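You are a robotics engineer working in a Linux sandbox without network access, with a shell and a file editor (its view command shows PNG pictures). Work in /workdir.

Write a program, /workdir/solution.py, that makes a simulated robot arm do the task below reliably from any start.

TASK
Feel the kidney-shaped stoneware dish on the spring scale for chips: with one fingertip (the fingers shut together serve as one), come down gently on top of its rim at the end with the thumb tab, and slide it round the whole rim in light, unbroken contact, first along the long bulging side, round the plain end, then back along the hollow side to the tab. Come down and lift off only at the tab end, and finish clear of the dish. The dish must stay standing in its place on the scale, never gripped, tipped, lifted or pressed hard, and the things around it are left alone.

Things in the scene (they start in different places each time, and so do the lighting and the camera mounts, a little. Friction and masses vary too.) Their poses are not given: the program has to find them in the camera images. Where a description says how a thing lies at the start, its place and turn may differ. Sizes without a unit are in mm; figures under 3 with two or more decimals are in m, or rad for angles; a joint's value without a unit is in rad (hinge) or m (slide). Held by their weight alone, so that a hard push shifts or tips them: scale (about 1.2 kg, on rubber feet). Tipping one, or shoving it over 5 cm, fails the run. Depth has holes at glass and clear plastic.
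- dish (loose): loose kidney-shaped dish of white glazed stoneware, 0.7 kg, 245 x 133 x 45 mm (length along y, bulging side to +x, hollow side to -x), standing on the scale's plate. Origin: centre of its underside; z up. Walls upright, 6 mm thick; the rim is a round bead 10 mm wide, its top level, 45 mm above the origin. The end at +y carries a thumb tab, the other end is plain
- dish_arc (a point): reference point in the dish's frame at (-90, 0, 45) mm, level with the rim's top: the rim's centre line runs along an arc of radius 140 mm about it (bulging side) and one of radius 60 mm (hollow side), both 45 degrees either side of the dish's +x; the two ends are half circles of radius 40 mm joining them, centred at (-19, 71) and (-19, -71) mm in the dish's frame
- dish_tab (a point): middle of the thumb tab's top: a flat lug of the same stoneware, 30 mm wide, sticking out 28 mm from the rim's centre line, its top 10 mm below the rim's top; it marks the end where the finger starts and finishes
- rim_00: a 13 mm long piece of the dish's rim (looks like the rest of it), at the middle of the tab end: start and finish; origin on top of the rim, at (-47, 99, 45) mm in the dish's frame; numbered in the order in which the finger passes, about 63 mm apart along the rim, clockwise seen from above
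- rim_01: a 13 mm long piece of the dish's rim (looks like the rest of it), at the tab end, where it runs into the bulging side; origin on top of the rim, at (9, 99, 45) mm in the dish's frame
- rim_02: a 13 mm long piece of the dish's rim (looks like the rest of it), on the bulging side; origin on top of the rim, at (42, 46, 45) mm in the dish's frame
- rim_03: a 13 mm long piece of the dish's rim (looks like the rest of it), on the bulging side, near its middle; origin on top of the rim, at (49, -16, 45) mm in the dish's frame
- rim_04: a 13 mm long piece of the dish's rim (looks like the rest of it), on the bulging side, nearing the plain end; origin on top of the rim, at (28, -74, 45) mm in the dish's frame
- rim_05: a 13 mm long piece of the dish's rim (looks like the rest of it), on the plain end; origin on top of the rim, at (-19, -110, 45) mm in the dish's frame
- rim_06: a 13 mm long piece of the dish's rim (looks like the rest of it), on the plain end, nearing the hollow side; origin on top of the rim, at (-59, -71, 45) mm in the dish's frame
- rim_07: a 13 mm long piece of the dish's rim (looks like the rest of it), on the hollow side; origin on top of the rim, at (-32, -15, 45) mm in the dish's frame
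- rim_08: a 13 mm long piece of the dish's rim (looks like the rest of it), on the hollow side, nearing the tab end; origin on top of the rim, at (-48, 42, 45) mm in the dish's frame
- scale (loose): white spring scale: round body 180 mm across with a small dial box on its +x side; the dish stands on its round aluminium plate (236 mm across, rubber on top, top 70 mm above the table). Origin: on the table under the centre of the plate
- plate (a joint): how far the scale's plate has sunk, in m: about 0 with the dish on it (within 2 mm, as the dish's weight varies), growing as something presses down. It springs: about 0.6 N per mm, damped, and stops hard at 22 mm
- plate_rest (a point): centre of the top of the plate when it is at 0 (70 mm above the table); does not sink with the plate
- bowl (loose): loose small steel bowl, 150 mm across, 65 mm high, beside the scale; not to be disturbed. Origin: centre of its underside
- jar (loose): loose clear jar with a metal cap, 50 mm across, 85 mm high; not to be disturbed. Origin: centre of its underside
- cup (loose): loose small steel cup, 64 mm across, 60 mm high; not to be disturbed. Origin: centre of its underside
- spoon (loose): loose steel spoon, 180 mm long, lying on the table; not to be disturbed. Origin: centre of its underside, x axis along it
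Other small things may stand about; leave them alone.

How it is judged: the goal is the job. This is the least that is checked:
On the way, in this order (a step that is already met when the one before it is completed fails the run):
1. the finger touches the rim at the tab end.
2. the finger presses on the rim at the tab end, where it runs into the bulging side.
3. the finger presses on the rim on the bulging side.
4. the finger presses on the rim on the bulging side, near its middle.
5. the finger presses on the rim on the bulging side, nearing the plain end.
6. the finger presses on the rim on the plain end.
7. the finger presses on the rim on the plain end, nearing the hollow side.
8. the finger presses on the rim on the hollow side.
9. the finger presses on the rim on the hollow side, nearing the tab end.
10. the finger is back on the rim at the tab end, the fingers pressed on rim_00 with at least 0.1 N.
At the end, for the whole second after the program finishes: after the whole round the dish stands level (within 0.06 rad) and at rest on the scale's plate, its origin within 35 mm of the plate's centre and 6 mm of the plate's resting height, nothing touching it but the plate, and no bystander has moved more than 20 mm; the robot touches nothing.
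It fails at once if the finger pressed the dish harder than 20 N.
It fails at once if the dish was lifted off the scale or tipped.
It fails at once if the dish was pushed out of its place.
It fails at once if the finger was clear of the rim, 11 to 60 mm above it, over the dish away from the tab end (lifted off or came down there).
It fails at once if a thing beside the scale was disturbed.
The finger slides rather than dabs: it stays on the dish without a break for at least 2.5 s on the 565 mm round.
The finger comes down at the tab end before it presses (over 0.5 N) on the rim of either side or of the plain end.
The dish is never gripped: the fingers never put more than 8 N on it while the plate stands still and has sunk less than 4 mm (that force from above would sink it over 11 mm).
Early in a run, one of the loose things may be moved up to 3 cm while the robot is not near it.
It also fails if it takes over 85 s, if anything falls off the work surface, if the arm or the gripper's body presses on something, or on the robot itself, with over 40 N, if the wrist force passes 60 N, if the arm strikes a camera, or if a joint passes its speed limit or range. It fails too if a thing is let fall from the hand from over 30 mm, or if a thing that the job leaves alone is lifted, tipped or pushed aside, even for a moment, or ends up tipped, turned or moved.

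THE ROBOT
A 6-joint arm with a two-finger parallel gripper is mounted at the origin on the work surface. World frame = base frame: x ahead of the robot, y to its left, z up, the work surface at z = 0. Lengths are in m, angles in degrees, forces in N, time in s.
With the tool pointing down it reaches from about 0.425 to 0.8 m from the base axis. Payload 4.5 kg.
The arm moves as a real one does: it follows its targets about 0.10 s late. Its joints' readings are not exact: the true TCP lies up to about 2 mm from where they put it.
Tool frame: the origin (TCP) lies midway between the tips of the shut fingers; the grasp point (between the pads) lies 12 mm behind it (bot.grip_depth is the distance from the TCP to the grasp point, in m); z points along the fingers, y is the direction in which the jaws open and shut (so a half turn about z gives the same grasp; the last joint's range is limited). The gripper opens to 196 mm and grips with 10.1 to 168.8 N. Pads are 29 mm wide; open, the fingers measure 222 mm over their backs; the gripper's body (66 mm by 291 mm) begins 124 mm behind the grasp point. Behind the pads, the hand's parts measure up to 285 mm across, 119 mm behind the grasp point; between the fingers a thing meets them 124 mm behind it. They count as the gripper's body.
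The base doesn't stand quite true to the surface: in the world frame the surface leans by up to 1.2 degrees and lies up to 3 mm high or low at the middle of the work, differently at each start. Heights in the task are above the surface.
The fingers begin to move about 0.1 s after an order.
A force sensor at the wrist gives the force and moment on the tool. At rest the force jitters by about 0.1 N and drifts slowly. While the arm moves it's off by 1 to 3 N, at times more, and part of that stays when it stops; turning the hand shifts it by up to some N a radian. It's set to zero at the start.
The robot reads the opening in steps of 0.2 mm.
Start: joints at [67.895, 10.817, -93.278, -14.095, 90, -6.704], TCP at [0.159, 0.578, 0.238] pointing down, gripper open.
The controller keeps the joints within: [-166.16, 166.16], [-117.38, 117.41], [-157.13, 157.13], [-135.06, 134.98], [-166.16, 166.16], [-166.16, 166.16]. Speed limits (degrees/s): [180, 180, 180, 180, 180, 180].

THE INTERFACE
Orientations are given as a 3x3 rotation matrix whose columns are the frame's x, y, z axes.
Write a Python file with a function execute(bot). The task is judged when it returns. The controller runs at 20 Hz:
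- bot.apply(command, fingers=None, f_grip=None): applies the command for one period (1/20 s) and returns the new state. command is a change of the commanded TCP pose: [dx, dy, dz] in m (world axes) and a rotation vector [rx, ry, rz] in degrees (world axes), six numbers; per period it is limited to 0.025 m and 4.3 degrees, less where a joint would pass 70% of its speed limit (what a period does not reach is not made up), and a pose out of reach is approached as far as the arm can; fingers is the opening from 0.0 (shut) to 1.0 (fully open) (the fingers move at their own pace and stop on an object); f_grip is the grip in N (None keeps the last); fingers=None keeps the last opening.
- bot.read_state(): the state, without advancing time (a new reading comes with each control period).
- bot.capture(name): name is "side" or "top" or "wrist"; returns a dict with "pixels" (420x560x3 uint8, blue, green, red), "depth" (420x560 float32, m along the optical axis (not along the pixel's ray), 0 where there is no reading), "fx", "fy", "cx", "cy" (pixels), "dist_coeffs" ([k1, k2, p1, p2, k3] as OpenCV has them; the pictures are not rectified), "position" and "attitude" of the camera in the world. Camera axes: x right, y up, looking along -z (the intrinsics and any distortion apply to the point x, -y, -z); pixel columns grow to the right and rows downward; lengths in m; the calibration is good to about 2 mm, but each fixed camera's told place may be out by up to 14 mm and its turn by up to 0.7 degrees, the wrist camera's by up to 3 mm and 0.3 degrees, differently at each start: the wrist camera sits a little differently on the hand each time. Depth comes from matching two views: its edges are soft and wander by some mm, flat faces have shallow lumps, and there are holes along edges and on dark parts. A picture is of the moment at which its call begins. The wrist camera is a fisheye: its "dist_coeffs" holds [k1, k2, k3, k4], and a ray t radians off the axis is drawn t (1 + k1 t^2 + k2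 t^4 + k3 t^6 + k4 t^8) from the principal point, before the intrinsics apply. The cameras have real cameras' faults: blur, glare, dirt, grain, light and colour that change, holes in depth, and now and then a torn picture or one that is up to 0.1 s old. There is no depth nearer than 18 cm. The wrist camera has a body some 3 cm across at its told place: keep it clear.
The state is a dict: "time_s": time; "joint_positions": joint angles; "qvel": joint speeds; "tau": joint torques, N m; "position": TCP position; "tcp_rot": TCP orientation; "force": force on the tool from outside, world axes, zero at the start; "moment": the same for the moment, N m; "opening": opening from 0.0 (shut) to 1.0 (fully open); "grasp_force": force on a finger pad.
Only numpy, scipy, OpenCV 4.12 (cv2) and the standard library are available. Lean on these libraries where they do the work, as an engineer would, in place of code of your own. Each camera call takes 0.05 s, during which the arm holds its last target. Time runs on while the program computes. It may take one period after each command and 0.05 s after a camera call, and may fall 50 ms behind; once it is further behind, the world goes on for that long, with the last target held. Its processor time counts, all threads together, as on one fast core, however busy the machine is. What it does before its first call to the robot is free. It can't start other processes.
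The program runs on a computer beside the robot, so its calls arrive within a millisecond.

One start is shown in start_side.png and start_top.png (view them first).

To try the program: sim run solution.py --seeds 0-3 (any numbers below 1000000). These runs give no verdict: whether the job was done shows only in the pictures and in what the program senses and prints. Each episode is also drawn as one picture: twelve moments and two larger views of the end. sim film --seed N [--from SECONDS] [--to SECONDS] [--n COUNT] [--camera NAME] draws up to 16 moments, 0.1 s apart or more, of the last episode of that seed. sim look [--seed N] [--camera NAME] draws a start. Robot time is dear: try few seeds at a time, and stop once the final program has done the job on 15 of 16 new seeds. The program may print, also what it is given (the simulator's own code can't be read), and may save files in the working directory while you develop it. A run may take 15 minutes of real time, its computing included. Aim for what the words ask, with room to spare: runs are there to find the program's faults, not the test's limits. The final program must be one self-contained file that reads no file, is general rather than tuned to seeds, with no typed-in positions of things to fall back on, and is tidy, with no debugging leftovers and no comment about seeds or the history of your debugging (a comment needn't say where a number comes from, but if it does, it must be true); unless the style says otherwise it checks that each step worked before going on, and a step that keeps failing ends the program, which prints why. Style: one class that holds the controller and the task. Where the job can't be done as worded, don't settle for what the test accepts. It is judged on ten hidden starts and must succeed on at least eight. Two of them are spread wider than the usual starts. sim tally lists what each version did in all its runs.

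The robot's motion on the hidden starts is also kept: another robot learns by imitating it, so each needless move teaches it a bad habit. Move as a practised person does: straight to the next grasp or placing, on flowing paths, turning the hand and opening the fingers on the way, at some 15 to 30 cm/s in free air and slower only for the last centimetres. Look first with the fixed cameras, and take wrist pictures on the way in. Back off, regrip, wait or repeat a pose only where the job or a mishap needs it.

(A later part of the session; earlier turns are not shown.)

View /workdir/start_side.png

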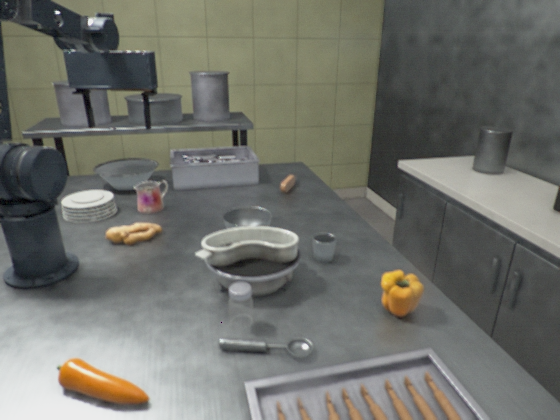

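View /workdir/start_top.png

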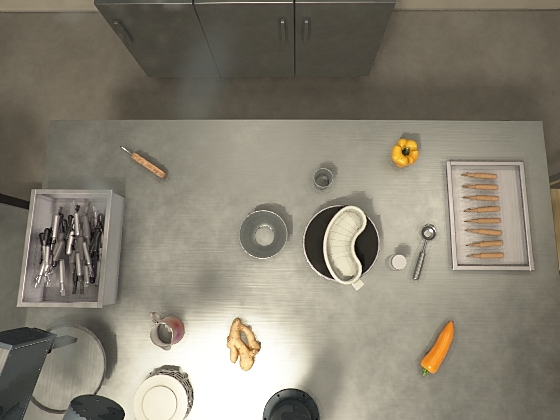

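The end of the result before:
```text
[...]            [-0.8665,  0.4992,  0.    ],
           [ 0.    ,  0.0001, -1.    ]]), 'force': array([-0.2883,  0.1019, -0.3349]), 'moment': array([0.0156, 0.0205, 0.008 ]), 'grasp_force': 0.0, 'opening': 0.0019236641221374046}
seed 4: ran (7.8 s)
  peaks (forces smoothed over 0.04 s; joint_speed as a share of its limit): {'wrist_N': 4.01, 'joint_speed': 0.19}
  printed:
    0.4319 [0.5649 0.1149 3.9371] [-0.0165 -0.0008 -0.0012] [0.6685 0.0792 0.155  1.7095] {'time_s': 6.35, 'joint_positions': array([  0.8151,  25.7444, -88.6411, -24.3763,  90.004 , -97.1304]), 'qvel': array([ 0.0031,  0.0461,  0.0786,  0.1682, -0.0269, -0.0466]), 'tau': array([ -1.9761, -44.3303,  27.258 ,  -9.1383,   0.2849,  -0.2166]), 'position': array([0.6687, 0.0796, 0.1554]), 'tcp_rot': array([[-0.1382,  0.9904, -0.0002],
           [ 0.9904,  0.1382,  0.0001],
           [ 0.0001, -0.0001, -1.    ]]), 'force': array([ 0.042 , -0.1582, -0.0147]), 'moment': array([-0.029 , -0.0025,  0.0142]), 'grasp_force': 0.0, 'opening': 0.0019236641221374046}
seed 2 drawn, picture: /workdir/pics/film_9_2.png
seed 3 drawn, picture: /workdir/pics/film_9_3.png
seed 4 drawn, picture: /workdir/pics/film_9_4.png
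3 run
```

```bash
cd /workdir; cat > v2.py <<'E'
import glob,pickle,viz,per,numpy as np,cv2
np.set_printoptions(precision=4,suppress=True)
rows=[]
for f in sorted(glob.glob('data/w_*')):
    log,pics,side=pickle.load(open(f,'rb'));r=[]
    for i,(s,c) in enumerate(pics):
        P=viz.cloud(c,True);k=(c['depth']>0)&(np.linalg.norm(P[...,:2]-s['position'][:2],axis=-1)<.4)
        print(s['position'],*per.find(P[k]))
        if i in(4,6):
            h=cv2.applyColorMap(np.clip((P[...,2]+.02)/.17*255,0,255).astype(np.uint8),cv2.COLORMAP_TURBO);h[c['depth']==0]=0
            r+=[c['pixels'][60:280,130:430],h[60:280,130:430]]
    rows.append(np.hstack(r))
    print(np.array([l[1]['force'][2] for l in log[70:]]).round(2))
cv2.imwrite('v.png',cv2.resize(np.vstack(rows),None,fx=1.6,fy=1.6))
E
python3 v2.py
```

View /workdir/v.png

View /workdir/pics/film_9_3.png

```text
[0.6081 0.0519 0.2205] 0.2714901864528656 [ 0.5436 -0.02    3.2309] [ 0.0079  0.0121 -0.0063] 0.115771910049765 0.0027360139783211587
[ 0.6101 -0.041   0.218 ] 0.5704632997512817 [ 0.5433 -0.0215  3.2246] [ 0.0076  0.0117 -0.0064] 0.11498423776604867 0.0028129309168989742
[ 0.6055 -0.088   0.2165] 0.7383211851119995 [ 0.5428 -0.0215  3.2019] [ 0.0073  0.0113 -0.0063] 0.11519851653340019 0.0027379681633710484
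[ 0.6021 -0.1101  0.2158] 0.7970322370529175 [ 0.5433 -0.0225  3.2126] [ 0.0076  0.0116 -0.0065] 0.11498673718582299 0.003408371602320359
[ 0.6018 -0.1116  0.2158] 0.7732331156730652 [ 0.5434 -0.0227  3.2158] [ 0.0074  0.0114 -0.0064] 0.11487742623312121 0.0034880595825043602
[ 0.6018 -0.1116  0.2158] 0.7938504219055176 [ 0.543  -0.0214  3.1996] [ 0.0074  0.0114 -0.0064] 0.1152303845182254 0.002824388162226241
[ 0.6018 -0.1116  0.1557] 0.787822425365448 [ 0.5432 -0.0221  3.2102] [ 0.0075  0.0116 -0.0063] 0.11501351828941332 0.002796133650551465
[ 0.6018 -0.1116  0.1557] 0.7830942869186401 [ 0.5432 -0.0218  3.2071] [ 0.0075  0.0113 -0.0063] 0.11507176702377832 0.0026350357472785502
[ 0.37  0.64  0.96  1.16  0.29  0.03 -0.43 -0.04  0.21  0.23  0.04  0.08
 -0.1   0.19  0.16  0.06  0.08 -0.03  0.18  0.05  1.16  1.27 -0.38 -0.05
 -0.75 -0.22 -0.64  0.28 -0.45 -0.08  0.13  0.06 -0.    0.19  0.35 -0.28
  0.3   0.19  0.07  0.3  -0.89 -1.5  -0.62  0.71  0.28  0.19  0.05 -0.03
 -0.08  0.2 ]
[0.6164 0.1191 0.2199] 0.9080230593681335 [ 0.5248 -0.0192  4.209 ] [ 0.0258  0.0069 -0.0176] 0.11303255389789588 0.003531346648598767
[0.6304 0.0324 0.2176] 0.9374314546585083 [ 0.5255 -0.0204  4.203 ] [ 0.0262  0.0048 -0.0179] 0.11365953273856474 0.003243952560785342
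[ 0.633  -0.012   0.2163] 0.9201154112815857 [ 0.5259 -0.0213  4.206 ] [ 0.0261  0.0041 -0.0179] 0.11342784816864579 0.0034399896130355243
[ 0.6331 -0.0331  0.2156] 0.956623375415802 [ 0.5254 -0.0215  4.1976] [ 0.0263  0.004  -0.018 ] 0.1135570420048865 0.003279859991229877
[ 0.6331 -0.0345  0.2155] 0.9376334547996521 [ 0.5255 -0.0215  4.1976] [ 0.0262  0.0038 -0.018 ] 0.11368354853203443 0.0033501104917669834
[ 0.6331 -0.0345  0.2155] 0.9396536946296692 [ 0.5255 -0.0216  4.1991] [ 0.0262  0.0038 -0.018 ] 0.11365113457170888 0.0033851286853106145
[ 0.6331 -0.0346  0.1554] 0.9304184317588806 [ 0.5249 -0.0214  4.1968] [ 0.0262  0.0038 -0.0178] 0.11361410272791833 0.0030083037138019402
[ 0.6331 -0.0346  0.1554] 0.9196536540985107 [ 0.5247 -0.0213  4.1939] [ 0.0264  0.0039 -0.0179] 0.11361828550496593 0.0029501856552383784
[-0.17  0.08 -0.42 -0.26 -0.07  0.29  0.25  0.06 -0.61 -0.29  0.02 -0.39
 -0.04 -0.13 -0.22 -0.18 -0.07 -0.12  0.14 -0.04 -0.02  1.62  0.42 -0.35
 -0.29 -0.21 -0.38  0.02 -0.56  0.04  0.28  0.34 -0.4  -0.69 -0.05  0.39
  0.37  0.35 -0.41 -0.16 -1.28 -1.5  -0.89  0.41 -0.04 -0.24  0.03 -0.09
 -0.06 -0.33]
[0.6245 0.2155 0.22  ] 0.2543961703777313 [0.5804 0.1169 4.0626] [-0.0101 -0.0055  0.0075] 0.11481601802354911 0.00284138339859761
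[0.6532 0.1399 0.2176] 0.5231627225875854 [0.5756 0.1118 3.966 ] [-0.01   -0.006   0.0074] 0.11434617164244898 0.0027913830594098535
[0.6641 0.1001 0.2162] 0.7186487913131714 [0.5754 0.1113 3.9526] [-0.01   -0.0059  0.0072] 0.11457714733996421 0.0029535039877351165
[0.6684 0.0809 0.2156] 0.7761163115501404 [0.5754 0.1114 3.9519] [-0.0101 -0.0062  0.0073] 0.1145618419607558 0.003149631823508159
[0.6687 0.0797 0.2155] 0.7624458074569702 [0.5753 0.1112 3.9523] [-0.0102 -0.0059  0.0072] 0.1145878863636261 0.0031945599952514724
[0.6687 0.0797 0.2155] 0.771559476852417 [0.5754 0.1114 3.9529] [-0.0102 -0.0061  0.0073] 0.11448028838246975 0.00323886390224986
[0.6687 0.0796 0.1554] 0.7472469806671143 [0.5758 0.1115 3.9541] [-0.01   -0.0061  0.0072] 0.11457913940368002 0.002926700887896594
[0.6687 0.0796 0.1554] 0.7447185516357422 [0.5759 0.1113 3.9552] [-0.0101 -0.0058  0.0072] 0.1145658011467978 0.0029297828749397944
[ 0.27  0.45  0.1   0.43 -0.3  -0.42 -0.79 -0.69 -0.14 -0.1  -0.31 -0.1
  0.22  0.05 -0.18  0.07 -0.13  0.01  0.09 -0.02  0.52  1.6   1.05 -0.27
 -0.38 -0.1  -0.32 -0.31  0.21 -0.12 -0.14 -0.57 -0.03 -0.1   0.21  0.04
  0.87  0.49  0.66  0.05 -0.8  -1.55 -0.66  0.38  0.12 -0.02  0.12 -0.05
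  0.04 -0.01]
```

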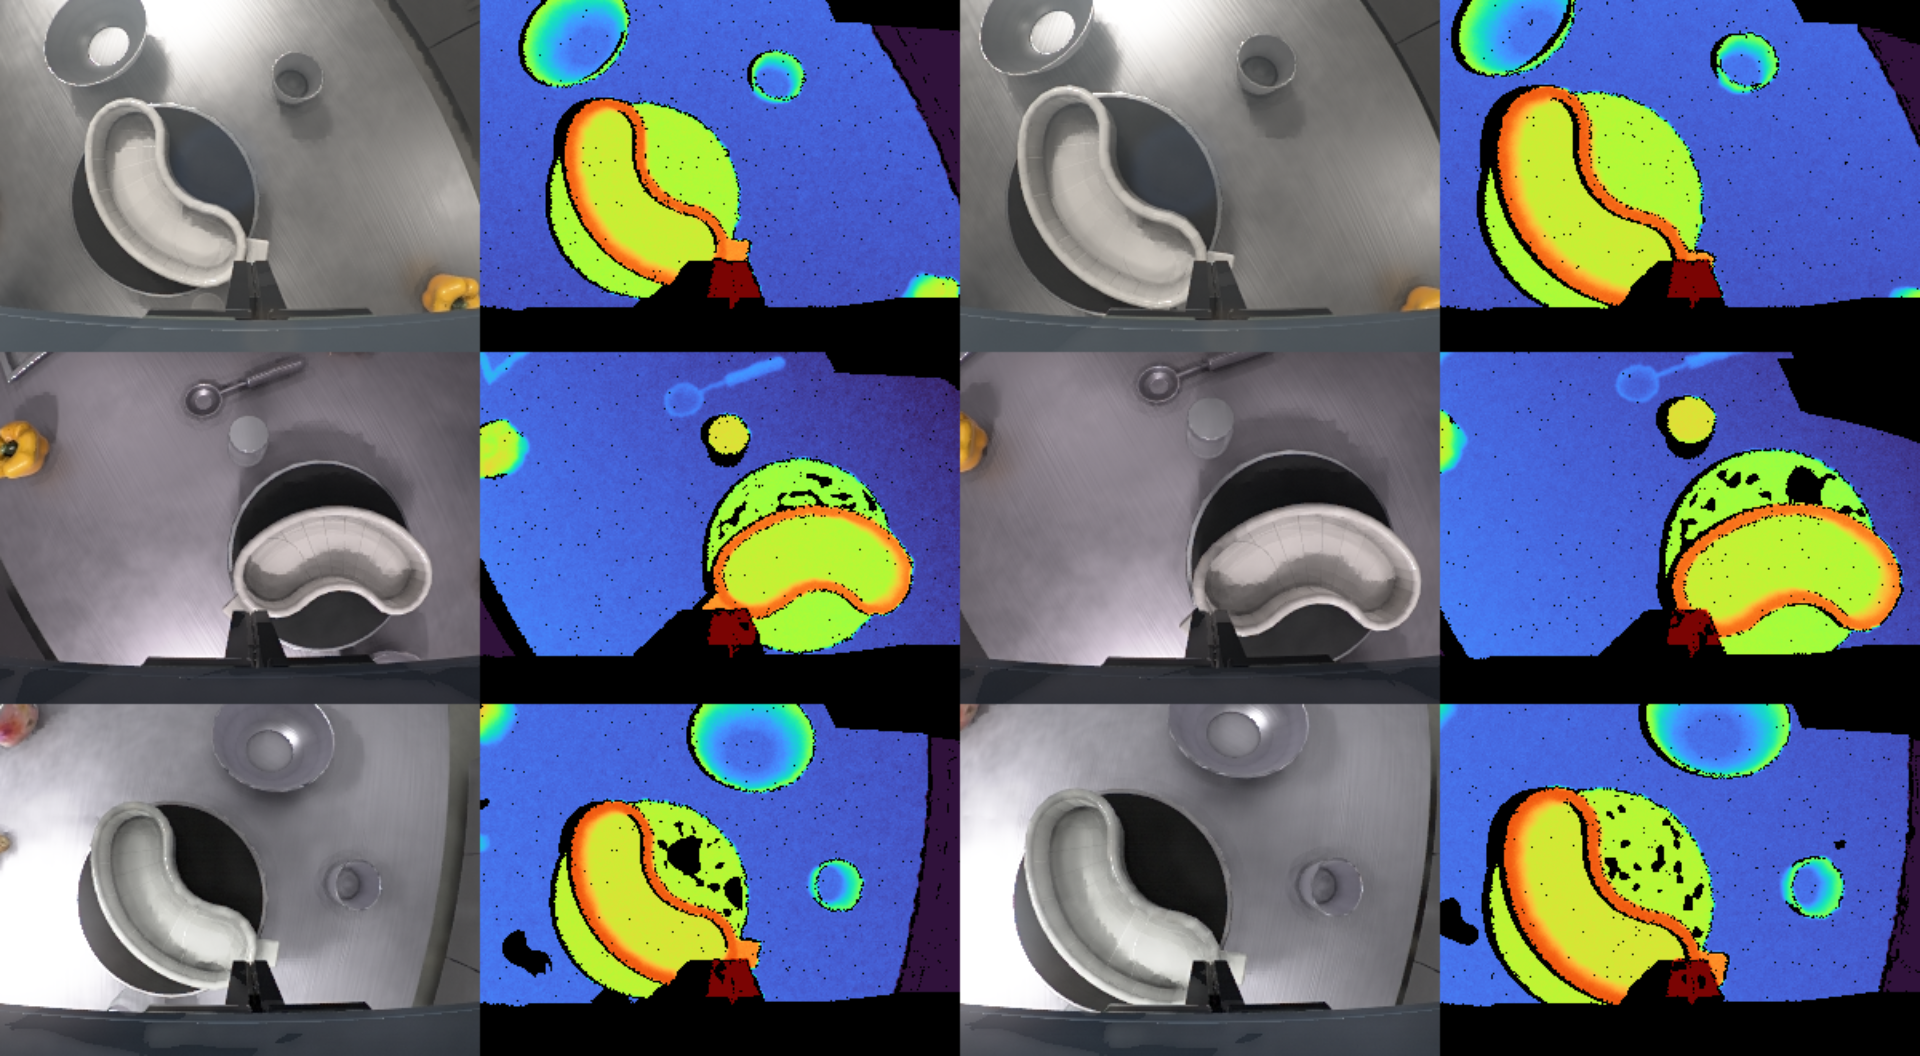

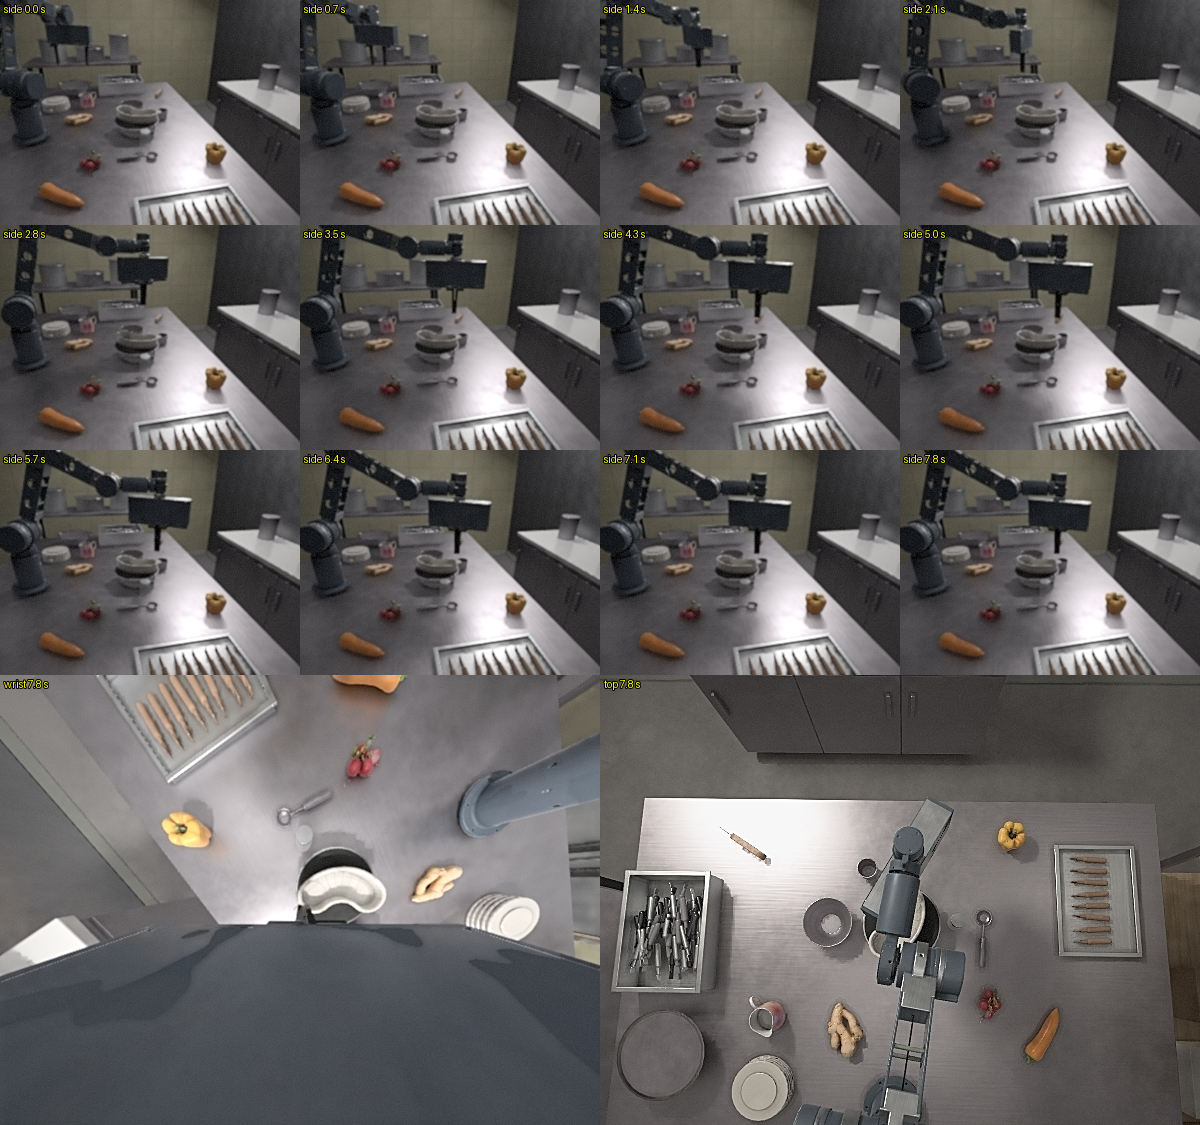

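```bash
cd /workdir; cat > v3.py <<'E'
import glob,pickle,viz,numpy as np,cv2
from scipy.optimize import least_squares
np.set_printoptions(precision=4,suppress=True)
S=[];im=[]
for f in sorted(glob.glob('data/w_*')):
    log,pics,side=pickle.load(open(f,'rb'));S+=[l[1] for l in log]
    s,c=pics[4];P=(viz.cloud(c,True)[c['depth']>0]-s['position'])@s['tcp_rot']
    for z in np.arange(.005,-.04,-.008):
        k=(abs(P[:,2]-z)<.004)&(abs(P[:,1])<.04)&(abs(P[:,0])<.04)
        if k.any():print(round(z,3),np.median(P[k,0]).round(4),np.percentile(P[k,1],[1,99]))
    K=np.array([[side['fx'],0,side['cx']],[0,side['fy'],side['cy']],[0,0,1]]);q=K@(((log[-1][1]['position']-side['position'])@side['attitude'])*[1,-1,-1]);u,v=(q[:2]/q[2]).astype(int)
    im.append(np.vstack([cv2.resize(c['pixels'][205:265,255:325],None,fx=7,fy=7,interpolation=2),cv2.resize(side['pixels'][v-40:v+20,u-35:u+35],None,fx=7,fy=7,interpolation=2)]))
cv2.imwrite('v.png',np.hstack(im))
q=np.radians([s['joint_positions'] for s in S]);p=np.array([s['position'] for s in S])
r=p[:,0]*np.cos(q[:,0])+p[:,1]*np.sin(q[:,0]);print('off',(-p[:,0]*np.sin(q[:,0])+p[:,1]*np.cos(q[:,0])).mean())
fk=lambda x,a,b:np.array([x[0]*np.sin(a)+x[1]*np.sin(a-b)+x[2],x[0]*np.cos(a)+x[1]*np.cos(a-b)+x[3]])
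s=least_squares(lambda x:(fk(x,q[:,1],q[:,2])-[r,p[:,2]]).ravel(),[.4,.3,.2,0]);print(s.x,s.fun.std())
for R in(.42,.38,.34,.3):
    a=np.degrees(least_squares(lambda y:fk(s.x,*y)-[np.sqrt(R*R-.07**2),.11],[0,-2]).x);print(R,a,90-a[0]+a[1])
E
python3 v3.py
```

View /workdir/v.png

```text
0.005 0.0088 [-0.0041  0.0171]
-0.003 0.0108 [-0.0104  0.0135]
-0.011 0.0115 [-0.01    0.0116]
-0.019 0.0112 [-0.0109  0.0175]
-0.027 0.0113 [-0.0103  0.0194]
-0.035 0.0115 [-0.0111  0.0161]
0.005 0.0018 [0.0157 0.0199]
-0.003 0.0136 [-0.007  0.017]
-0.011 0.0138 [-0.0112  0.0126]
-0.019 0.0137 [-0.0099  0.012 ]
-0.027 0.0139 [-0.0113  0.0154]
-0.035 0.0139 [-0.0122  0.0135]
0.005 0.0127 [0.0058 0.0171]
-0.003 0.014 [-0.0103  0.0146]
-0.011 0.0141 [-0.0112  0.0126]
-0.019 0.014 [-0.0104  0.0132]
-0.027 0.0142 [-0.0123  0.0129]
-0.035 0.0146 [-0.0117  0.0136]
off 0.07005165068388515
[ 0.3738  0.3113  0.2239 -0.0528] 0.0001652263098460966
0.42 [  -6.2441 -138.3699] -42.12576860907916
0.38 [ -13.7193 -143.7819] -40.062621015260945
0.34 [ -22.5657 -148.4359] -35.87021242884961
0.3 [ -33.2784 -152.0272] -28.7487989469562
```

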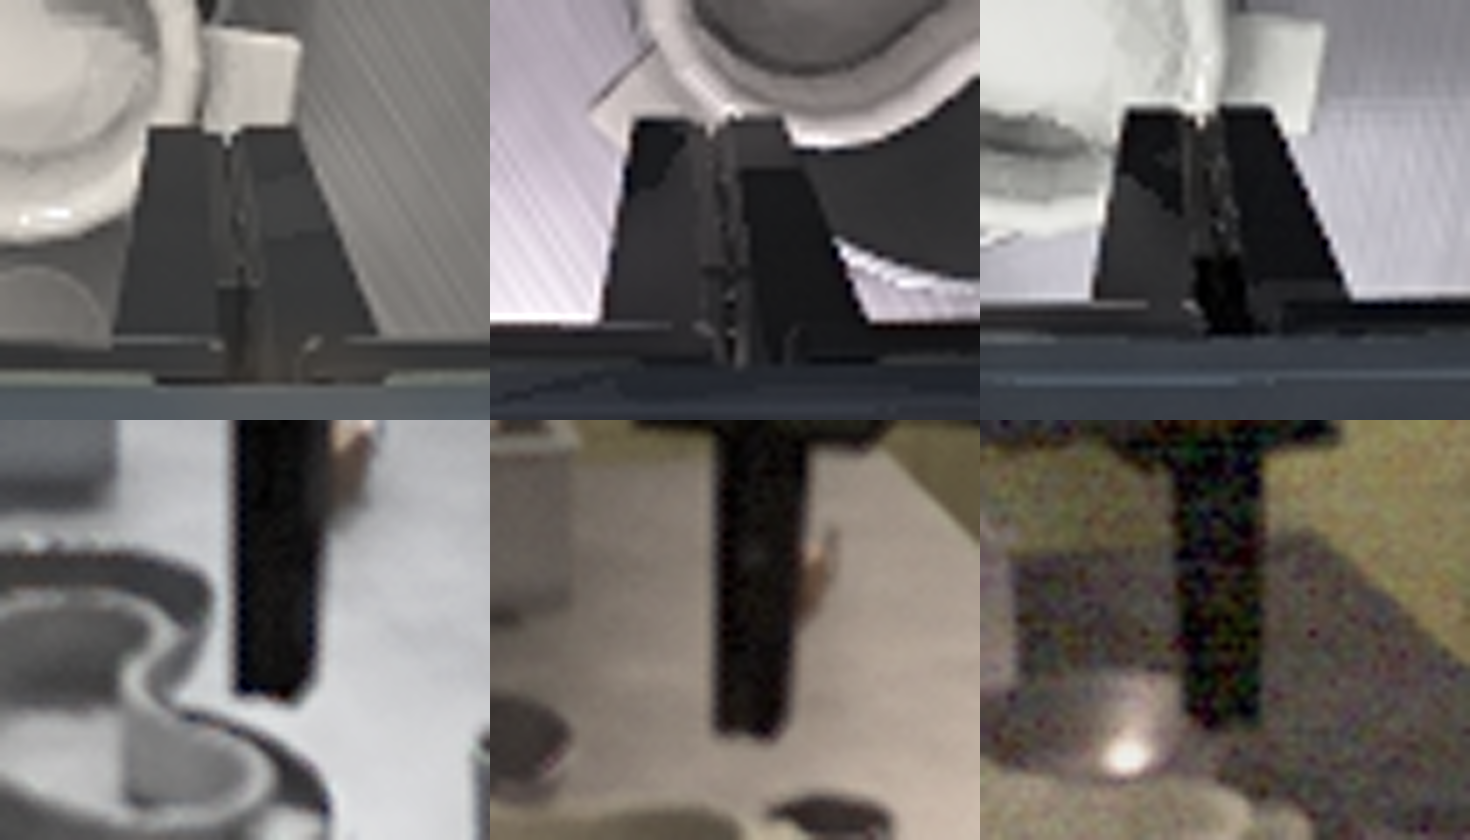

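```bash
cd /workdir; cat > solution.py <<'E'
"""Slide one fingertip round the rim of the kidney dish on the spring scale.

A fixed camera finds the dish, the wrist camera refines its pose on the way in,
and the scale's spring, trimmed by the wrist force, keeps the touch light.
Units: m, s, N and rad.
"""
from collections import deque, namedtuple

import cv2
import numpy as np
from scipy.optimize import least_squares
from scipy.spatial.transform import Rotation

DT = 0.05

# The rim's centre line lies END_RADIUS away from a quarter-circle spine.
ARC_CENTRE = np.array([-0.090, 0.0])
SPINE_RADIUS = 0.100
END_RADIUS = 0.040
HALF_ANGLE = np.pi / 4
RIM_HEIGHT = 0.115              # above the table, with the plate at rest

# Finding the dish
WORK_CENTRE = np.array([0.6, 0.0])
CELL = 0.004
TEMPLATE_CELLS = 36             # half the width of a template
MIN_MATCH = 0.45
AGREEMENT = 0.004               # between two wrist pictures

# Moving in free air
AIR_SPEED = 0.28
AIR_ACCEL = 1.0
VERTICAL_SPEED = 0.15
HOMING_GAIN = 3.5
TURN_SPEED = np.radians(80)
TURN_ACCEL = np.radians(300)
INNER_REACH = 0.44
CLEARANCE = 0.090               # above the rim, anywhere but at the tab
VIEW_ANGLE = np.radians(68)     # of the dish, off the camera's side of the hand
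MAX_TWIST = np.radians(116)     # of the hand, off the arm's direction

# Feeling the rim
SPRING = 600.0
TOUCH_SPEED = 0.016
TOUCH_FORCE = 1.2
SLIDE_FORCE = 2.7
LOST_FORCE = 0.6
MAX_FORCE = 9.0
FORCE_GAIN = 1.0
MAX_TRIM = 0.002                # bounds what a force offset can do to the depth
SLIDE_SPEED = 0.07
SLIDE_ACCEL = 0.15
# The flat tip leans so that its trailing edge feels all of the rim and bridges
# none of it. That edge runs some 15 mm behind the TCP, so the TCP starts and
# ends a little past the middle of the tab end.
LEAN = np.radians(2.0)
START_PAST_TAB = 0.010
END_PAST_TAB = 0.019

# A dish's frame in the world, its origin raised to the level of the rim's top.
Dish = namedtuple("Dish", "origin axes")


def unit(vector):
    return vector / max(np.linalg.norm(vector), 1e-12)


def limited(vector, size):
    return unit(vector) * min(np.linalg.norm(vector), size)


def wrapped(angle):
    return (angle + np.pi) % (2 * np.pi) - np.pi


def bearing(vector):
    return np.arctan2(vector[1], vector[0])


def heading(angle):
    return np.stack([np.cos(angle), np.sin(angle)], axis=-1)


def frame(x_hint, z_axis):
    """Axes with the given z, and x as near to the hint as it can be."""
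    z = unit(z_axis)
    y = unit(np.cross(z, x_hint))
    return np.column_stack([np.cross(y, z), y, z])


def rim_offset(pose, xy):
    """How far points lie outside the rim's centre line of a dish at (x, y, yaw)."""
    axes = np.column_stack([heading(pose[2]), heading(pose[2] + np.pi / 2)])
    local = (xy - pose[:2]) @ axes - ARC_CENTRE
    angle = np.clip(np.arctan2(local[..., 1], local[..., 0]), -HALF_ANGLE, HALF_ANGLE)
    return np.linalg.norm(local - SPINE_RADIUS * heading(angle), axis=-1) - END_RADIUS


def rim_line():
    """The rim in the dish's frame, clockwise from the tab: distances along it, and points."""
    a = HALF_ANGLE
    tab_end = ARC_CENTRE + SPINE_RADIUS * heading(a)
    plain_end = ARC_CENTRE + SPINE_RADIUS * heading(-a)
    arcs = [(tab_end, END_RADIUS, a + np.pi / 2, a),
            (ARC_CENTRE, SPINE_RADIUS + END_RADIUS, a, -a),
            (plain_end, END_RADIUS, -a, -a - np.pi),
            (ARC_CENTRE, SPINE_RADIUS - END_RADIUS, -a, a),
            (tab_end, END_RADIUS, a + np.pi, a + np.pi / 2)]
    xy = np.vstack([centre + radius * heading(np.linspace(begin, end, 150, endpoint=False))
                    for centre, radius, begin, end in arcs])
    xy = np.vstack([xy, xy[0]])
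    along = np.r_[0.0, np.cumsum(np.linalg.norm(np.diff(xy, axis=0), axis=1))]
    return along, np.c_[xy, np.zeros(len(xy))]


def rim_template(yaw):
    """A plan view that rewards points on the rim and penalises points beside it."""
    ticks = np.arange(-TEMPLATE_CELLS, TEMPLATE_CELLS + 1) * CELL
    grid = np.stack(np.meshgrid(ticks, ticks), axis=-1)
    distance = np.abs(rim_offset(np.array([0.0, 0.0, yaw]), grid))
    on = distance < 0.005
    beside = (distance > 0.014) & (distance < 0.028)
    return (on / on.sum() - beside / beside.sum()).astype(np.float32)


class RimFeeler:
    """The arm's controller and the task. A step that fails raises RuntimeError."""

    def __init__(self, bot):
        self.bot = bot
        self.rim_along, self.rim_points = rim_line()
        self.templates = {yaw: rim_template(yaw) for yaw in np.radians(np.arange(0, 360, 6))}
        self.rays = {}
        self.dish = None
        self.force_zero = np.zeros(3)
        self.forces = deque(maxlen=8)
        self.state = bot.read_state()
        self.target = np.array(self.state["position"])
        self.target_axes = np.array(self.state["tcp_rot"])
        self.velocity = np.zeros(3)
        self.yaw = bearing(self.target_axes[:, 0])
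        self.yaw_rate = 0.0

    # ---- Seeing ----

    def point_cloud(self, camera):
        """Take a picture and return its depth as world points."""
        shot = self.bot.capture(camera)
        stride = 2 if camera == "wrist" else 1
        depth = shot["depth"][::stride, ::stride]
        if camera not in self.rays:
            rows, columns = np.indices(depth.shape, dtype=np.float32) * stride
            matrix = np.array([[shot["fx"], 0, shot["cx"]], [0, shot["fy"], shot["cy"]], [0, 0, 1]])
            lens = cv2.fisheye if camera == "wrist" else cv2
            x, y = lens.undistortPoints(np.dstack([columns, rows]).reshape(-1, 1, 2), matrix,
                                        np.asarray(shot["dist_coeffs"])).reshape(-1, 2).T
            self.rays[camera] = np.c_[x, -y, -np.ones_like(x)]
        depth = depth.ravel()
        seen = depth > 0
        local = self.rays[camera][seen] * depth[seen, None]
        return local @ np.transpose(shot["attitude"]) + shot["position"]

    @staticmethod
    def fit_table(points):
        """The table as (a, b, c) in z = a x + b y + c, or None if too little of it shows."""
        low = points[np.abs(points[:, 2]) < 0.05]
        if len(low) < 500:
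            return None
        low = low[::max(1, len(low) // 3000)]
        basis = np.c_[low[:, :2], np.ones(len(low))]
        plane = np.array([0.0, 0.0, np.median(low[:, 2])])
        for tolerance in (0.025, 0.012, 0.006, 0.004, 0.003):
            flat = np.abs(low[:, 2] - basis @ plane) < tolerance
            plane = np.linalg.lstsq(basis[flat], low[flat, 2], rcond=None)[0]
        return plane

    def match_rim(self, xy):
        """The rough (x, y, yaw) of the dish among points at rim height, or None."""
        if len(xy) < 100:
            return None
        margin = TEMPLATE_CELLS * CELL
        corner = xy.min(axis=0) - margin
        cells = np.rint((xy - corner) / CELL).astype(int)
        plan = np.zeros(cells.max(axis=0)[::-1] + TEMPLATE_CELLS + 1, np.float32)
        plan[cells[:, 1], cells[:, 0]] = 1.0
        best, pose = MIN_MATCH, None
        for yaw, template in self.templates.items():
            _, score, _, cell = cv2.minMaxLoc(cv2.matchTemplate(plan, template, cv2.TM_CCORR))
            if score > best:
                best, pose = score, np.r_[corner + margin + CELL * np.array(cell), yaw]
        return pose

    def look(self, camera, centre, radius):
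        """The dish as one picture shows it within the radius of the centre, or None."""
        points = self.point_cloud(camera)
        points = points[np.linalg.norm(points[:, :2] - centre[:2], axis=1) < radius]
        table = self.fit_table(points)
        if table is None:
            return None
        height = points[:, 2] - points[:, :2] @ table[:2] - table[2]
        high = np.abs(height - RIM_HEIGHT) < 0.018
        xy, height = points[high, :2], height[high]
        pose = self.match_rim(xy)
        if pose is None:
            return None
        near = np.abs(rim_offset(pose, xy)) < 0.012
        top = np.percentile(height[near], 75)
        crest = xy[near & (height > top - 0.006)]
        pose = least_squares(rim_offset, pose, args=(crest,), loss="soft_l1", f_scale=0.004).x
        origin = np.r_[pose[:2], pose[:2] @ table[:2] + table[2] + top]
        return Dish(origin, frame(np.r_[heading(pose[2]), 0.0], np.r_[-table[:2], 1.0]))

    def look_closely(self):
        return self.look("wrist", self.dish.origin, 0.28)

    def shift_from(self, other):
        """The largest horizontal distance between like rim points of the dish and another."""
        shift = self.rim_points @ (self.dish.axes - other.axes).T + self.dish.origin - other.origin
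        return np.linalg.norm(shift[:, :2], axis=1).max()

    def rim_point(self, along):
        """The world point on top of the rim, the given distance round from the tab."""
        along %= self.rim_along[-1]
        local = [np.interp(along, self.rim_along, column) for column in self.rim_points.T]
        return self.dish.origin + self.dish.axes @ local

    def finger_direction(self, along):
        """Square to the rim, but for the lean that makes the tip's trailing edge the lowest."""
        forward = unit(self.rim_point(along + 0.015) - self.rim_point(along - 0.015))
        return unit(np.tan(LEAN) * forward - self.dish.axes[:, 2])

    # ---- Moving and feeling ----

    def command(self, position, direction):
        """Send one period's target: the TCP, and the way the shut fingers are to point."""
        pointing = self.target_axes[:, 2]
        axes = frame(np.r_[heading(self.yaw), 0.0], pointing + limited(direction - pointing, 0.004))
        turn = Rotation.from_matrix(axes @ self.target_axes.T).as_rotvec(degrees=True)
        step = position - self.target
        self.state = self.bot.apply(np.r_[step, turn], fingers=0.0, f_grip=20.0)
        self.target, self.target_axes, self.velocity = position, axes, step / DT
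        self.forces.append(self.state["force"])

    def steer(self, velocity, direction):
        """Move for one period, easing towards the given velocity."""
        velocity = self.velocity + limited(velocity - self.velocity, AIR_ACCEL * DT)
        self.command(self.target + velocity * DT, direction)

    def velocity_towards(self, goal):
        """A horizontal velocity straight at the goal, bent only to stay clear of the base."""
        here = self.target[:2]
        velocity = limited(HOMING_GAIN * (goal[:2] - here), AIR_SPEED)
        room = np.linalg.norm(here) - min(INNER_REACH, np.linalg.norm(goal[:2]))
        excess = max(0.0, -velocity @ unit(here) - HOMING_GAIN * room)
        return unit(velocity + excess * unit(here)) * np.linalg.norm(velocity)

    def turn_towards(self, yaw, top_rate):
        """Advance the hand's yaw for the next command."""
        rate = np.clip(HOMING_GAIN * (yaw - self.yaw), -top_rate, top_rate)
        self.yaw_rate += np.clip(rate - self.yaw_rate, -TURN_ACCEL * DT, TURN_ACCEL * DT)
        self.yaw += self.yaw_rate * DT

    def pressure(self, periods):
        """The mean force of the rim on the finger over the last periods; fails if it is hard."""
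        force = np.mean(list(self.forces)[-periods:], axis=0) - self.force_zero
        if np.linalg.norm(force) > MAX_FORCE:
            raise RuntimeError(f"the finger met a force of {np.linalg.norm(force):.1f} N")
        return force @ self.dish.axes[:, 2]

    # ---- The task ----

    def find_dish(self):
        for camera in ("top", "top", "side") * 3:
            self.dish = self.look(camera, WORK_CENTRE, 0.48)
            if self.dish is not None:
                return
        raise RuntimeError("the fixed cameras do not show the dish")

    def viewing_yaw(self):
        """The nearest yaw of the hand at which, over the tab, its camera sees the dish."""
        yaws = bearing(self.dish.origin) + np.linspace(-MAX_TWIST, MAX_TWIST, 233)
        to_dish = bearing(self.dish.origin - self.rim_point(START_PAST_TAB))
        yaws = yaws[np.abs(wrapped(yaws - to_dish)) <= VIEW_ANGLE]
        return yaws[np.argmin(np.abs(yaws - self.yaw))]

    def travel(self, yaw):
        """Head for the tab end, shutting the fingers and turning the hand on the way."""
        goal = self.rim_point(START_PAST_TAB) + [0.0, 0.0, CLEARANCE]
        move_time = np.linalg.norm(goal - self.target) / AIR_SPEED
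        duration = max(move_time, abs(yaw - self.yaw) / TURN_SPEED)
        turn_rate = abs(yaw - self.yaw) / duration
        for _ in range(round(10 / DT)):
            distance = np.linalg.norm((goal - self.target)[:2])
            if distance < 0.04:
                return
            across = limited(self.velocity_towards(goal), AIR_SPEED * move_time / duration)
            down = (goal - self.target)[2] * np.linalg.norm(across) / distance
            self.turn_towards(yaw, turn_rate)
            self.steer(np.r_[across, down], self.finger_direction(START_PAST_TAB))
        raise RuntimeError("the hand did not get to the tab end")

    def close_in(self, yaw):
        """Curve down to just over the rim, looking until two wrist pictures agree."""
        seen = confirmed = False
        for period in range(round(6 / DT)):
            if not confirmed and period % 6 == 0:
                dish = self.look_closely()
                if dish is not None:
                    confirmed = seen and self.shift_from(dish) < AGREEMENT
                    self.dish, seen = dish, True
            goal = self.rim_point(START_PAST_TAB)
            aside = np.linalg.norm((goal - self.target)[:2])
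            height = self.target[2] - goal[2]
            if confirmed and aside < 0.002 and height < 0.007:
                return
            if not seen or aside > 0.025:
                floor = CLEARANCE
            else:
                floor = 0.002 if confirmed else 0.025
            down = limited(HOMING_GAIN * (floor - height), VERTICAL_SPEED)
            self.turn_towards(yaw, TURN_SPEED)
            self.steer(np.r_[self.velocity_towards(goal), down],
                       self.finger_direction(START_PAST_TAB))
            self.pressure(4)
        raise RuntimeError("the wrist camera did not confirm where the dish stands")

    def touch_down(self):
        """Come down gently until the rim is felt, and correct its height by the touch."""
        if self.state["opening"] > 0.02:
            raise RuntimeError("the fingers did not shut")
        if np.linalg.norm((self.state["position"] - self.target)[:2]) > 0.005:
            raise RuntimeError("the arm is not over the rim")
        goal = self.rim_point(START_PAST_TAB)
        self.force_zero = np.median(self.forces, axis=0)
        while self.target[2] > goal[2] - 0.012:
            self.steer(np.r_[self.velocity_towards(goal), -TOUCH_SPEED],
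                       self.finger_direction(START_PAST_TAB))
            force = self.pressure(2)
            correction = self.state["position"][2] + force / SPRING - goal[2]
            if force > TOUCH_FORCE and correction < 0.007:
                self.dish.origin[2] += correction
                return
        raise RuntimeError("the finger felt no rim at the tab end")

    def slide_round(self):
        """Follow the rim once round, holding the plate a few millimetres down on its spring."""
        along, end = START_PAST_TAB, self.rim_along[-1] + END_PAST_TAB
        depth = self.rim_point(along)[2] - self.target[2]
        speed = trim = 0.0
        while along < end:
            speed = min(speed + SLIDE_ACCEL * DT, SLIDE_SPEED,
                        np.sqrt(2 * SLIDE_ACCEL * (end - along)))
            along = min(along + speed * DT, end)
            trim += FORCE_GAIN * DT * (SLIDE_FORCE - self.pressure(2)) / SPRING
            trim = np.clip(trim, -MAX_TRIM, MAX_TRIM)
            depth += limited(SLIDE_FORCE / SPRING + trim - depth, TOUCH_SPEED * DT)
            self.command(self.rim_point(along) - [0.0, 0.0, depth], self.finger_direction(along))
            if along > START_PAST_TAB + 0.01 and self.pressure(8) < LOST_FORCE:
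                raise RuntimeError(f"the finger lost the rim {1000 * along:.0f} mm from the tab")

    def lift_off(self):
        """Rise straight up until well clear of the rim."""
        goal = self.dish.origin[2] + CLEARANCE
        while self.target[2] < goal:
            up = min(VERTICAL_SPEED, np.sqrt(AIR_ACCEL * (goal - self.target[2])))
            self.steer(np.array([0.0, 0.0, up]), self.target_axes[:, 2])

    def check_dish(self):
        """See that the dish still stands where it stood."""
        for _ in range(4):
            dish = self.look_closely()
            if dish is not None and self.shift_from(dish) < 2 * AGREEMENT:
                return
        raise RuntimeError("after the round the dish is not seen in its place")

    def run(self):
        try:
            self.find_dish()
            yaw = self.viewing_yaw()
            self.travel(yaw)
            self.close_in(yaw)
            self.touch_down()
            self.slide_round()
            self.lift_off()
            self.check_dish()
            print("Done: felt the whole rim, and the dish stands in its place.")
        except RuntimeError as failure:
            print(f"Stopped: {failure}.")
            if self.dish is not None:
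                self.lift_off()


def execute(bot):
    cv2.setNumThreads(1)
    RimFeeler(bot).run()
E
cat > tail.txt <<'E'

import pickle,time
class Dbg(RimFeeler):
    def command(s,p,d):
        super().command(p,d); LOG.append(dict(s.state,target=p.copy(),ph=PH[0],zero=s.force_zero.copy()))
    def look(s,cam,c,r):
        t=time.process_time();d=super().look(cam,c,r);t=time.process_time()-t
        OUT.append((cam,round(s.state['time_s'],2),round(t,3),None if d is None else (d.origin*1000).round(1).tolist()+[round(float(np.degrees(bearing(d.axes[:,0]))),1)]))
        return d
LOG=[];OUT=[];PH=[''];PICS=[]
for n in ('travel','close_in','touch_down','slide_round','lift_off'):
    def mk(n):
        def f(s,*a): PH[0]=n; return getattr(RimFeeler,n)(s,*a)
        return f
    setattr(Dbg,n,mk(n))
class B:
    def __init__(s,b): s.b=b; s.apply=b.apply; s.read_state=b.read_state
    def capture(s,n): c=s.b.capture(n); PICS.append((n,c)); return c
def execute(bot):
    cv2.setNumThreads(1);LOG.clear();OUT.clear();PICS.clear()
    r=Dbg(B(bot));r.run()
    for o in OUT:print(*o)
    S=[l for l in LOG if l['ph']=='slide_round'];key="%.4f"%PICS[0][1]['position'][0]
    if len(S)>5:
        F=np.array([l['force']-l['zero'] for l in S])
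        print(key,'rim z %.1f zero %.2f | slide %.1f-%.1f s Fz min %.2f mean %.2f max %.2f lat max %.2f'%(r.dish.origin[2]*1e3,r.force_zero[2],S[0]['time_s'],S[-1]['time_s'],F[:,2].min(),F[:,2].mean(),F[:,2].max(),np.hypot(*F[:,:2].T).max()),'j6 %.0f j3 %.0f'%tuple(np.abs([l['joint_positions'] for l in LOG]).max(0)[[5,2]]))
    pickle.dump((LOG,PICS,tuple(r.dish or ())),open('/workdir/data/r_%s.pkl'%key,'wb'))
E
cat > plot.py <<'E'
import glob,pickle,numpy as np,cv2,os,sys
ims=[]
for f in sorted(glob.glob('data/r_*'),key=os.path.getmtime)[-int(sys.argv[1]):]:
    L,_,(o,ax)=pickle.load(open(f,'rb'));im=np.full((300,1600,3),255,np.uint8)
    t=np.array([l['time_s'] for l in L]);F=np.array([l['force']-L[-1]['zero'] for l in L]);P=np.array([l['position'] for l in L])
    for y in range(-2,9):cv2.line(im,(0,240-y*28),(1600,240-y*28),(0,0,0) if y==0 else (225,)*3)
    for i in range(1,len(L)):
        if L[i]['ph']!=L[i-1]['ph']:cv2.line(im,(int(t[i]*100),0),(int(t[i]*100),300),(150,)*3)
    v=np.r_[0,np.linalg.norm(np.diff(P,axis=0),axis=1)/np.diff(t)]
    for y,c in((F[:,2],(0,0,255)),(np.hypot(*F[:,:2].T),(0,160,0)),(-(P-o)@ax[:,2]*600,(255,0,0)),(v*20,(0,160,255))):
        cv2.polylines(im,[np.c_[t*100,240-y*28].astype(np.int32)],False,c,1,16)
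    cv2.putText(im,f,(1300,20),0,.5,(0,0,0));ims.append(im)
cv2.imwrite('v.png',np.vstack(ims))
E
cat solution.py tail.txt > dev.py; sim run dev.py --seeds 0-2; python3 plot.py 3
```

View /workdir/v.png

```text
seed 0: ran (15.13 s, 0.08 s of it while the program computed)
  peaks (forces smoothed over 0.04 s; joint_speed as a share of its limit): {'wrist_N': 3.81, 'joint_speed': 0.21}
  printed:
    Done: felt the whole rim, and the dish stands in its place.
    top 0.0 0.171 [601.9, -24.6, 114.0, 63.7]
    wrist 2.58 0.097 [599.3, -27.9, 117.9, 62.1]
    wrist 2.93 0.072 [599.2, -28.1, 118.2, 62.6]
    wrist 13.78 0.068 [600.1, -29.5, 118.2, 61.2]
    0.4101 rim z 119.2 zero -0.36 | slide 4.4-13.0 s Fz min 1.22 mean 2.67 max 3.95 lat max 2.93 j6 79 j3 128
seed 1: ran (14.5 s)
  peaks (forces smoothed over 0.04 s; joint_speed as a share of its limit): {'wrist_N': 3.8, 'joint_speed': 0.17}
  printed:
    Done: felt the whole rim, and the dish stands in its place.
    top 0.0 0.134 [552.6, 103.9, 106.5, -13.9]
    wrist 1.95 0.091 [560.2, 91.2, 114.5, -15.4]
    wrist 2.3 0.082 [561.1, 91.6, 114.6, -15.4]
    wrist 13.15 0.058 [561.6, 91.3, 114.5, -15.4]
    0.4191 rim z 117.5 zero -0.51 | slide 3.8-12.3 s Fz min 0.98 mean 2.62 max 3.92 lat max 2.87 j6 29 j3 128
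seed 2: ran (15.4 s)
  peaks (forces smoothed over 0.04 s; joint_speed as a share of its limit): {'wrist_N': 3.89, 'joint_speed': 0.2}
  printed:
    Done: felt the whole rim, and the dish stands in its place.
    top 0.0 0.163 [546.6, -16.8, 121.1, -175.7]
    wrist 3.0 0.063 [541.9, -21.0, 113.5, -176.8]
    wrist 3.35 0.08 [542.4, -20.7, 113.4, -176.7]
    wrist 14.05 0.07 [542.7, -20.0, 113.3, -177.1]
    0.3996 rim z 117.3 zero -0.20 | slide 4.7-13.2 s Fz min 1.10 mean 2.60 max 4.13 lat max 3.49 j6 95 j3 128
seed 0 drawn, picture: /workdir/pics/film_12_0.png
seed 1 drawn, picture: /workdir/pics/film_12_1.png
seed 2 drawn, picture: /workdir/pics/film_12_2.png
3 run
```

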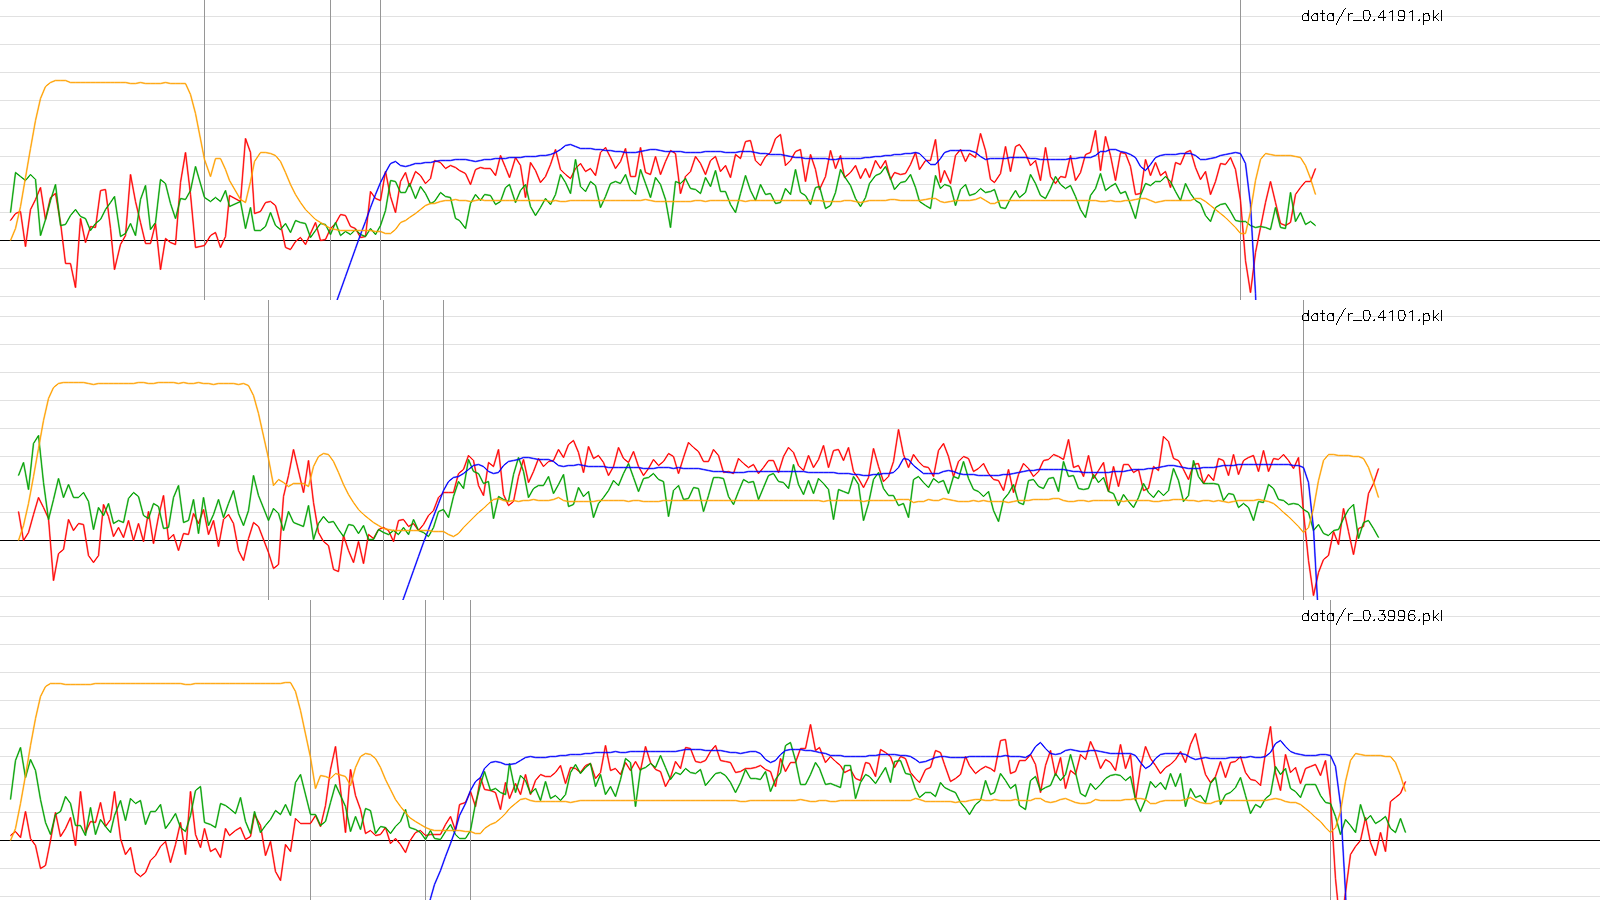

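```bash
cd /workdir; cat > creep.py <<'E'
import glob,pickle,numpy as np,cv2,os,sys,solution as S
ims=[]
for f in sorted(glob.glob('data/r_*'),key=os.path.getmtime)[-int(sys.argv[1]):]:
    L,pics,(o,ax)=pickle.load(open(f,'rb'));W=[c for n,c in pics if n=='wrist']
    x,y=np.meshgrid(np.arange(-110,90)*.001,np.arange(150,-140,-1)*.001);P=np.dstack([x,y,0*x-.005])@ax.T+o;r=[]
    for c in W[-2:]:
        q=((P-c['position'])@c['attitude'])*[1,-1,-1];K=np.array([[c['fx'],0,c['cx']],[0,c['fy'],c['cy']],[0,0,1]])
        uv=cv2.fisheye.distortPoints((q[...,:2]/q[...,2:]).reshape(-1,1,2),K,np.array(c['dist_coeffs'])).reshape(*x.shape,2).astype(np.float32)
        r.append(cv2.remap(c['pixels'],uv,None,1))
    m=(abs(S.rim_offset(np.zeros(3),np.dstack([x,y])))<.01)&(y<.06)
    g=[cv2.cvtColor(i,6).astype(np.float32) for i in r]
    _,M=cv2.findTransformECC(g[0],g[1],np.eye(2,3,dtype=np.float32),cv2.MOTION_EUCLIDEAN,(3,100,1e-5),m.astype(np.uint8),3)
    print(f,'shift mm',(M@[110,150,1]-[110,150]).round(1),'deg %.2f'%np.degrees(M[1,0]))
    r=[cv2.resize(i,None,fx=1.5,fy=1.5) for i in r]
    T=(np.array([l['position'] for l in L if l['ph']=='slide_round'])-o)@ax
    for i in r:cv2.polylines(i,[(np.c_[T[:,0]*1e3+110.2,150.2-T[:,1]*1e3]*1.5*16).astype(np.int32)],False,(0,0,255),1,16,4)
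    ims.append(np.hstack(r))
n=3 if len(ims)%3==0 else 4
cv2.imwrite('c.png',np.vstack([np.hstack(ims[i:i+n]) for i in range(0,len(ims),n)]))
E
python3 creep.py 3; sim film --seed 0 --from 4 --to 13.5 --n 12 --camera wrist
```

View /workdir/c.png

```text
data/r_0.4191.pkl shift mm [ 0.2 -0.1] deg -0.00
data/r_0.4101.pkl shift mm [-0.2  1.3] deg 0.44
data/r_0.3996.pkl shift mm [-0.1  0.1] deg -0.06
picture: /workdir/pics/part_0_0.png
```

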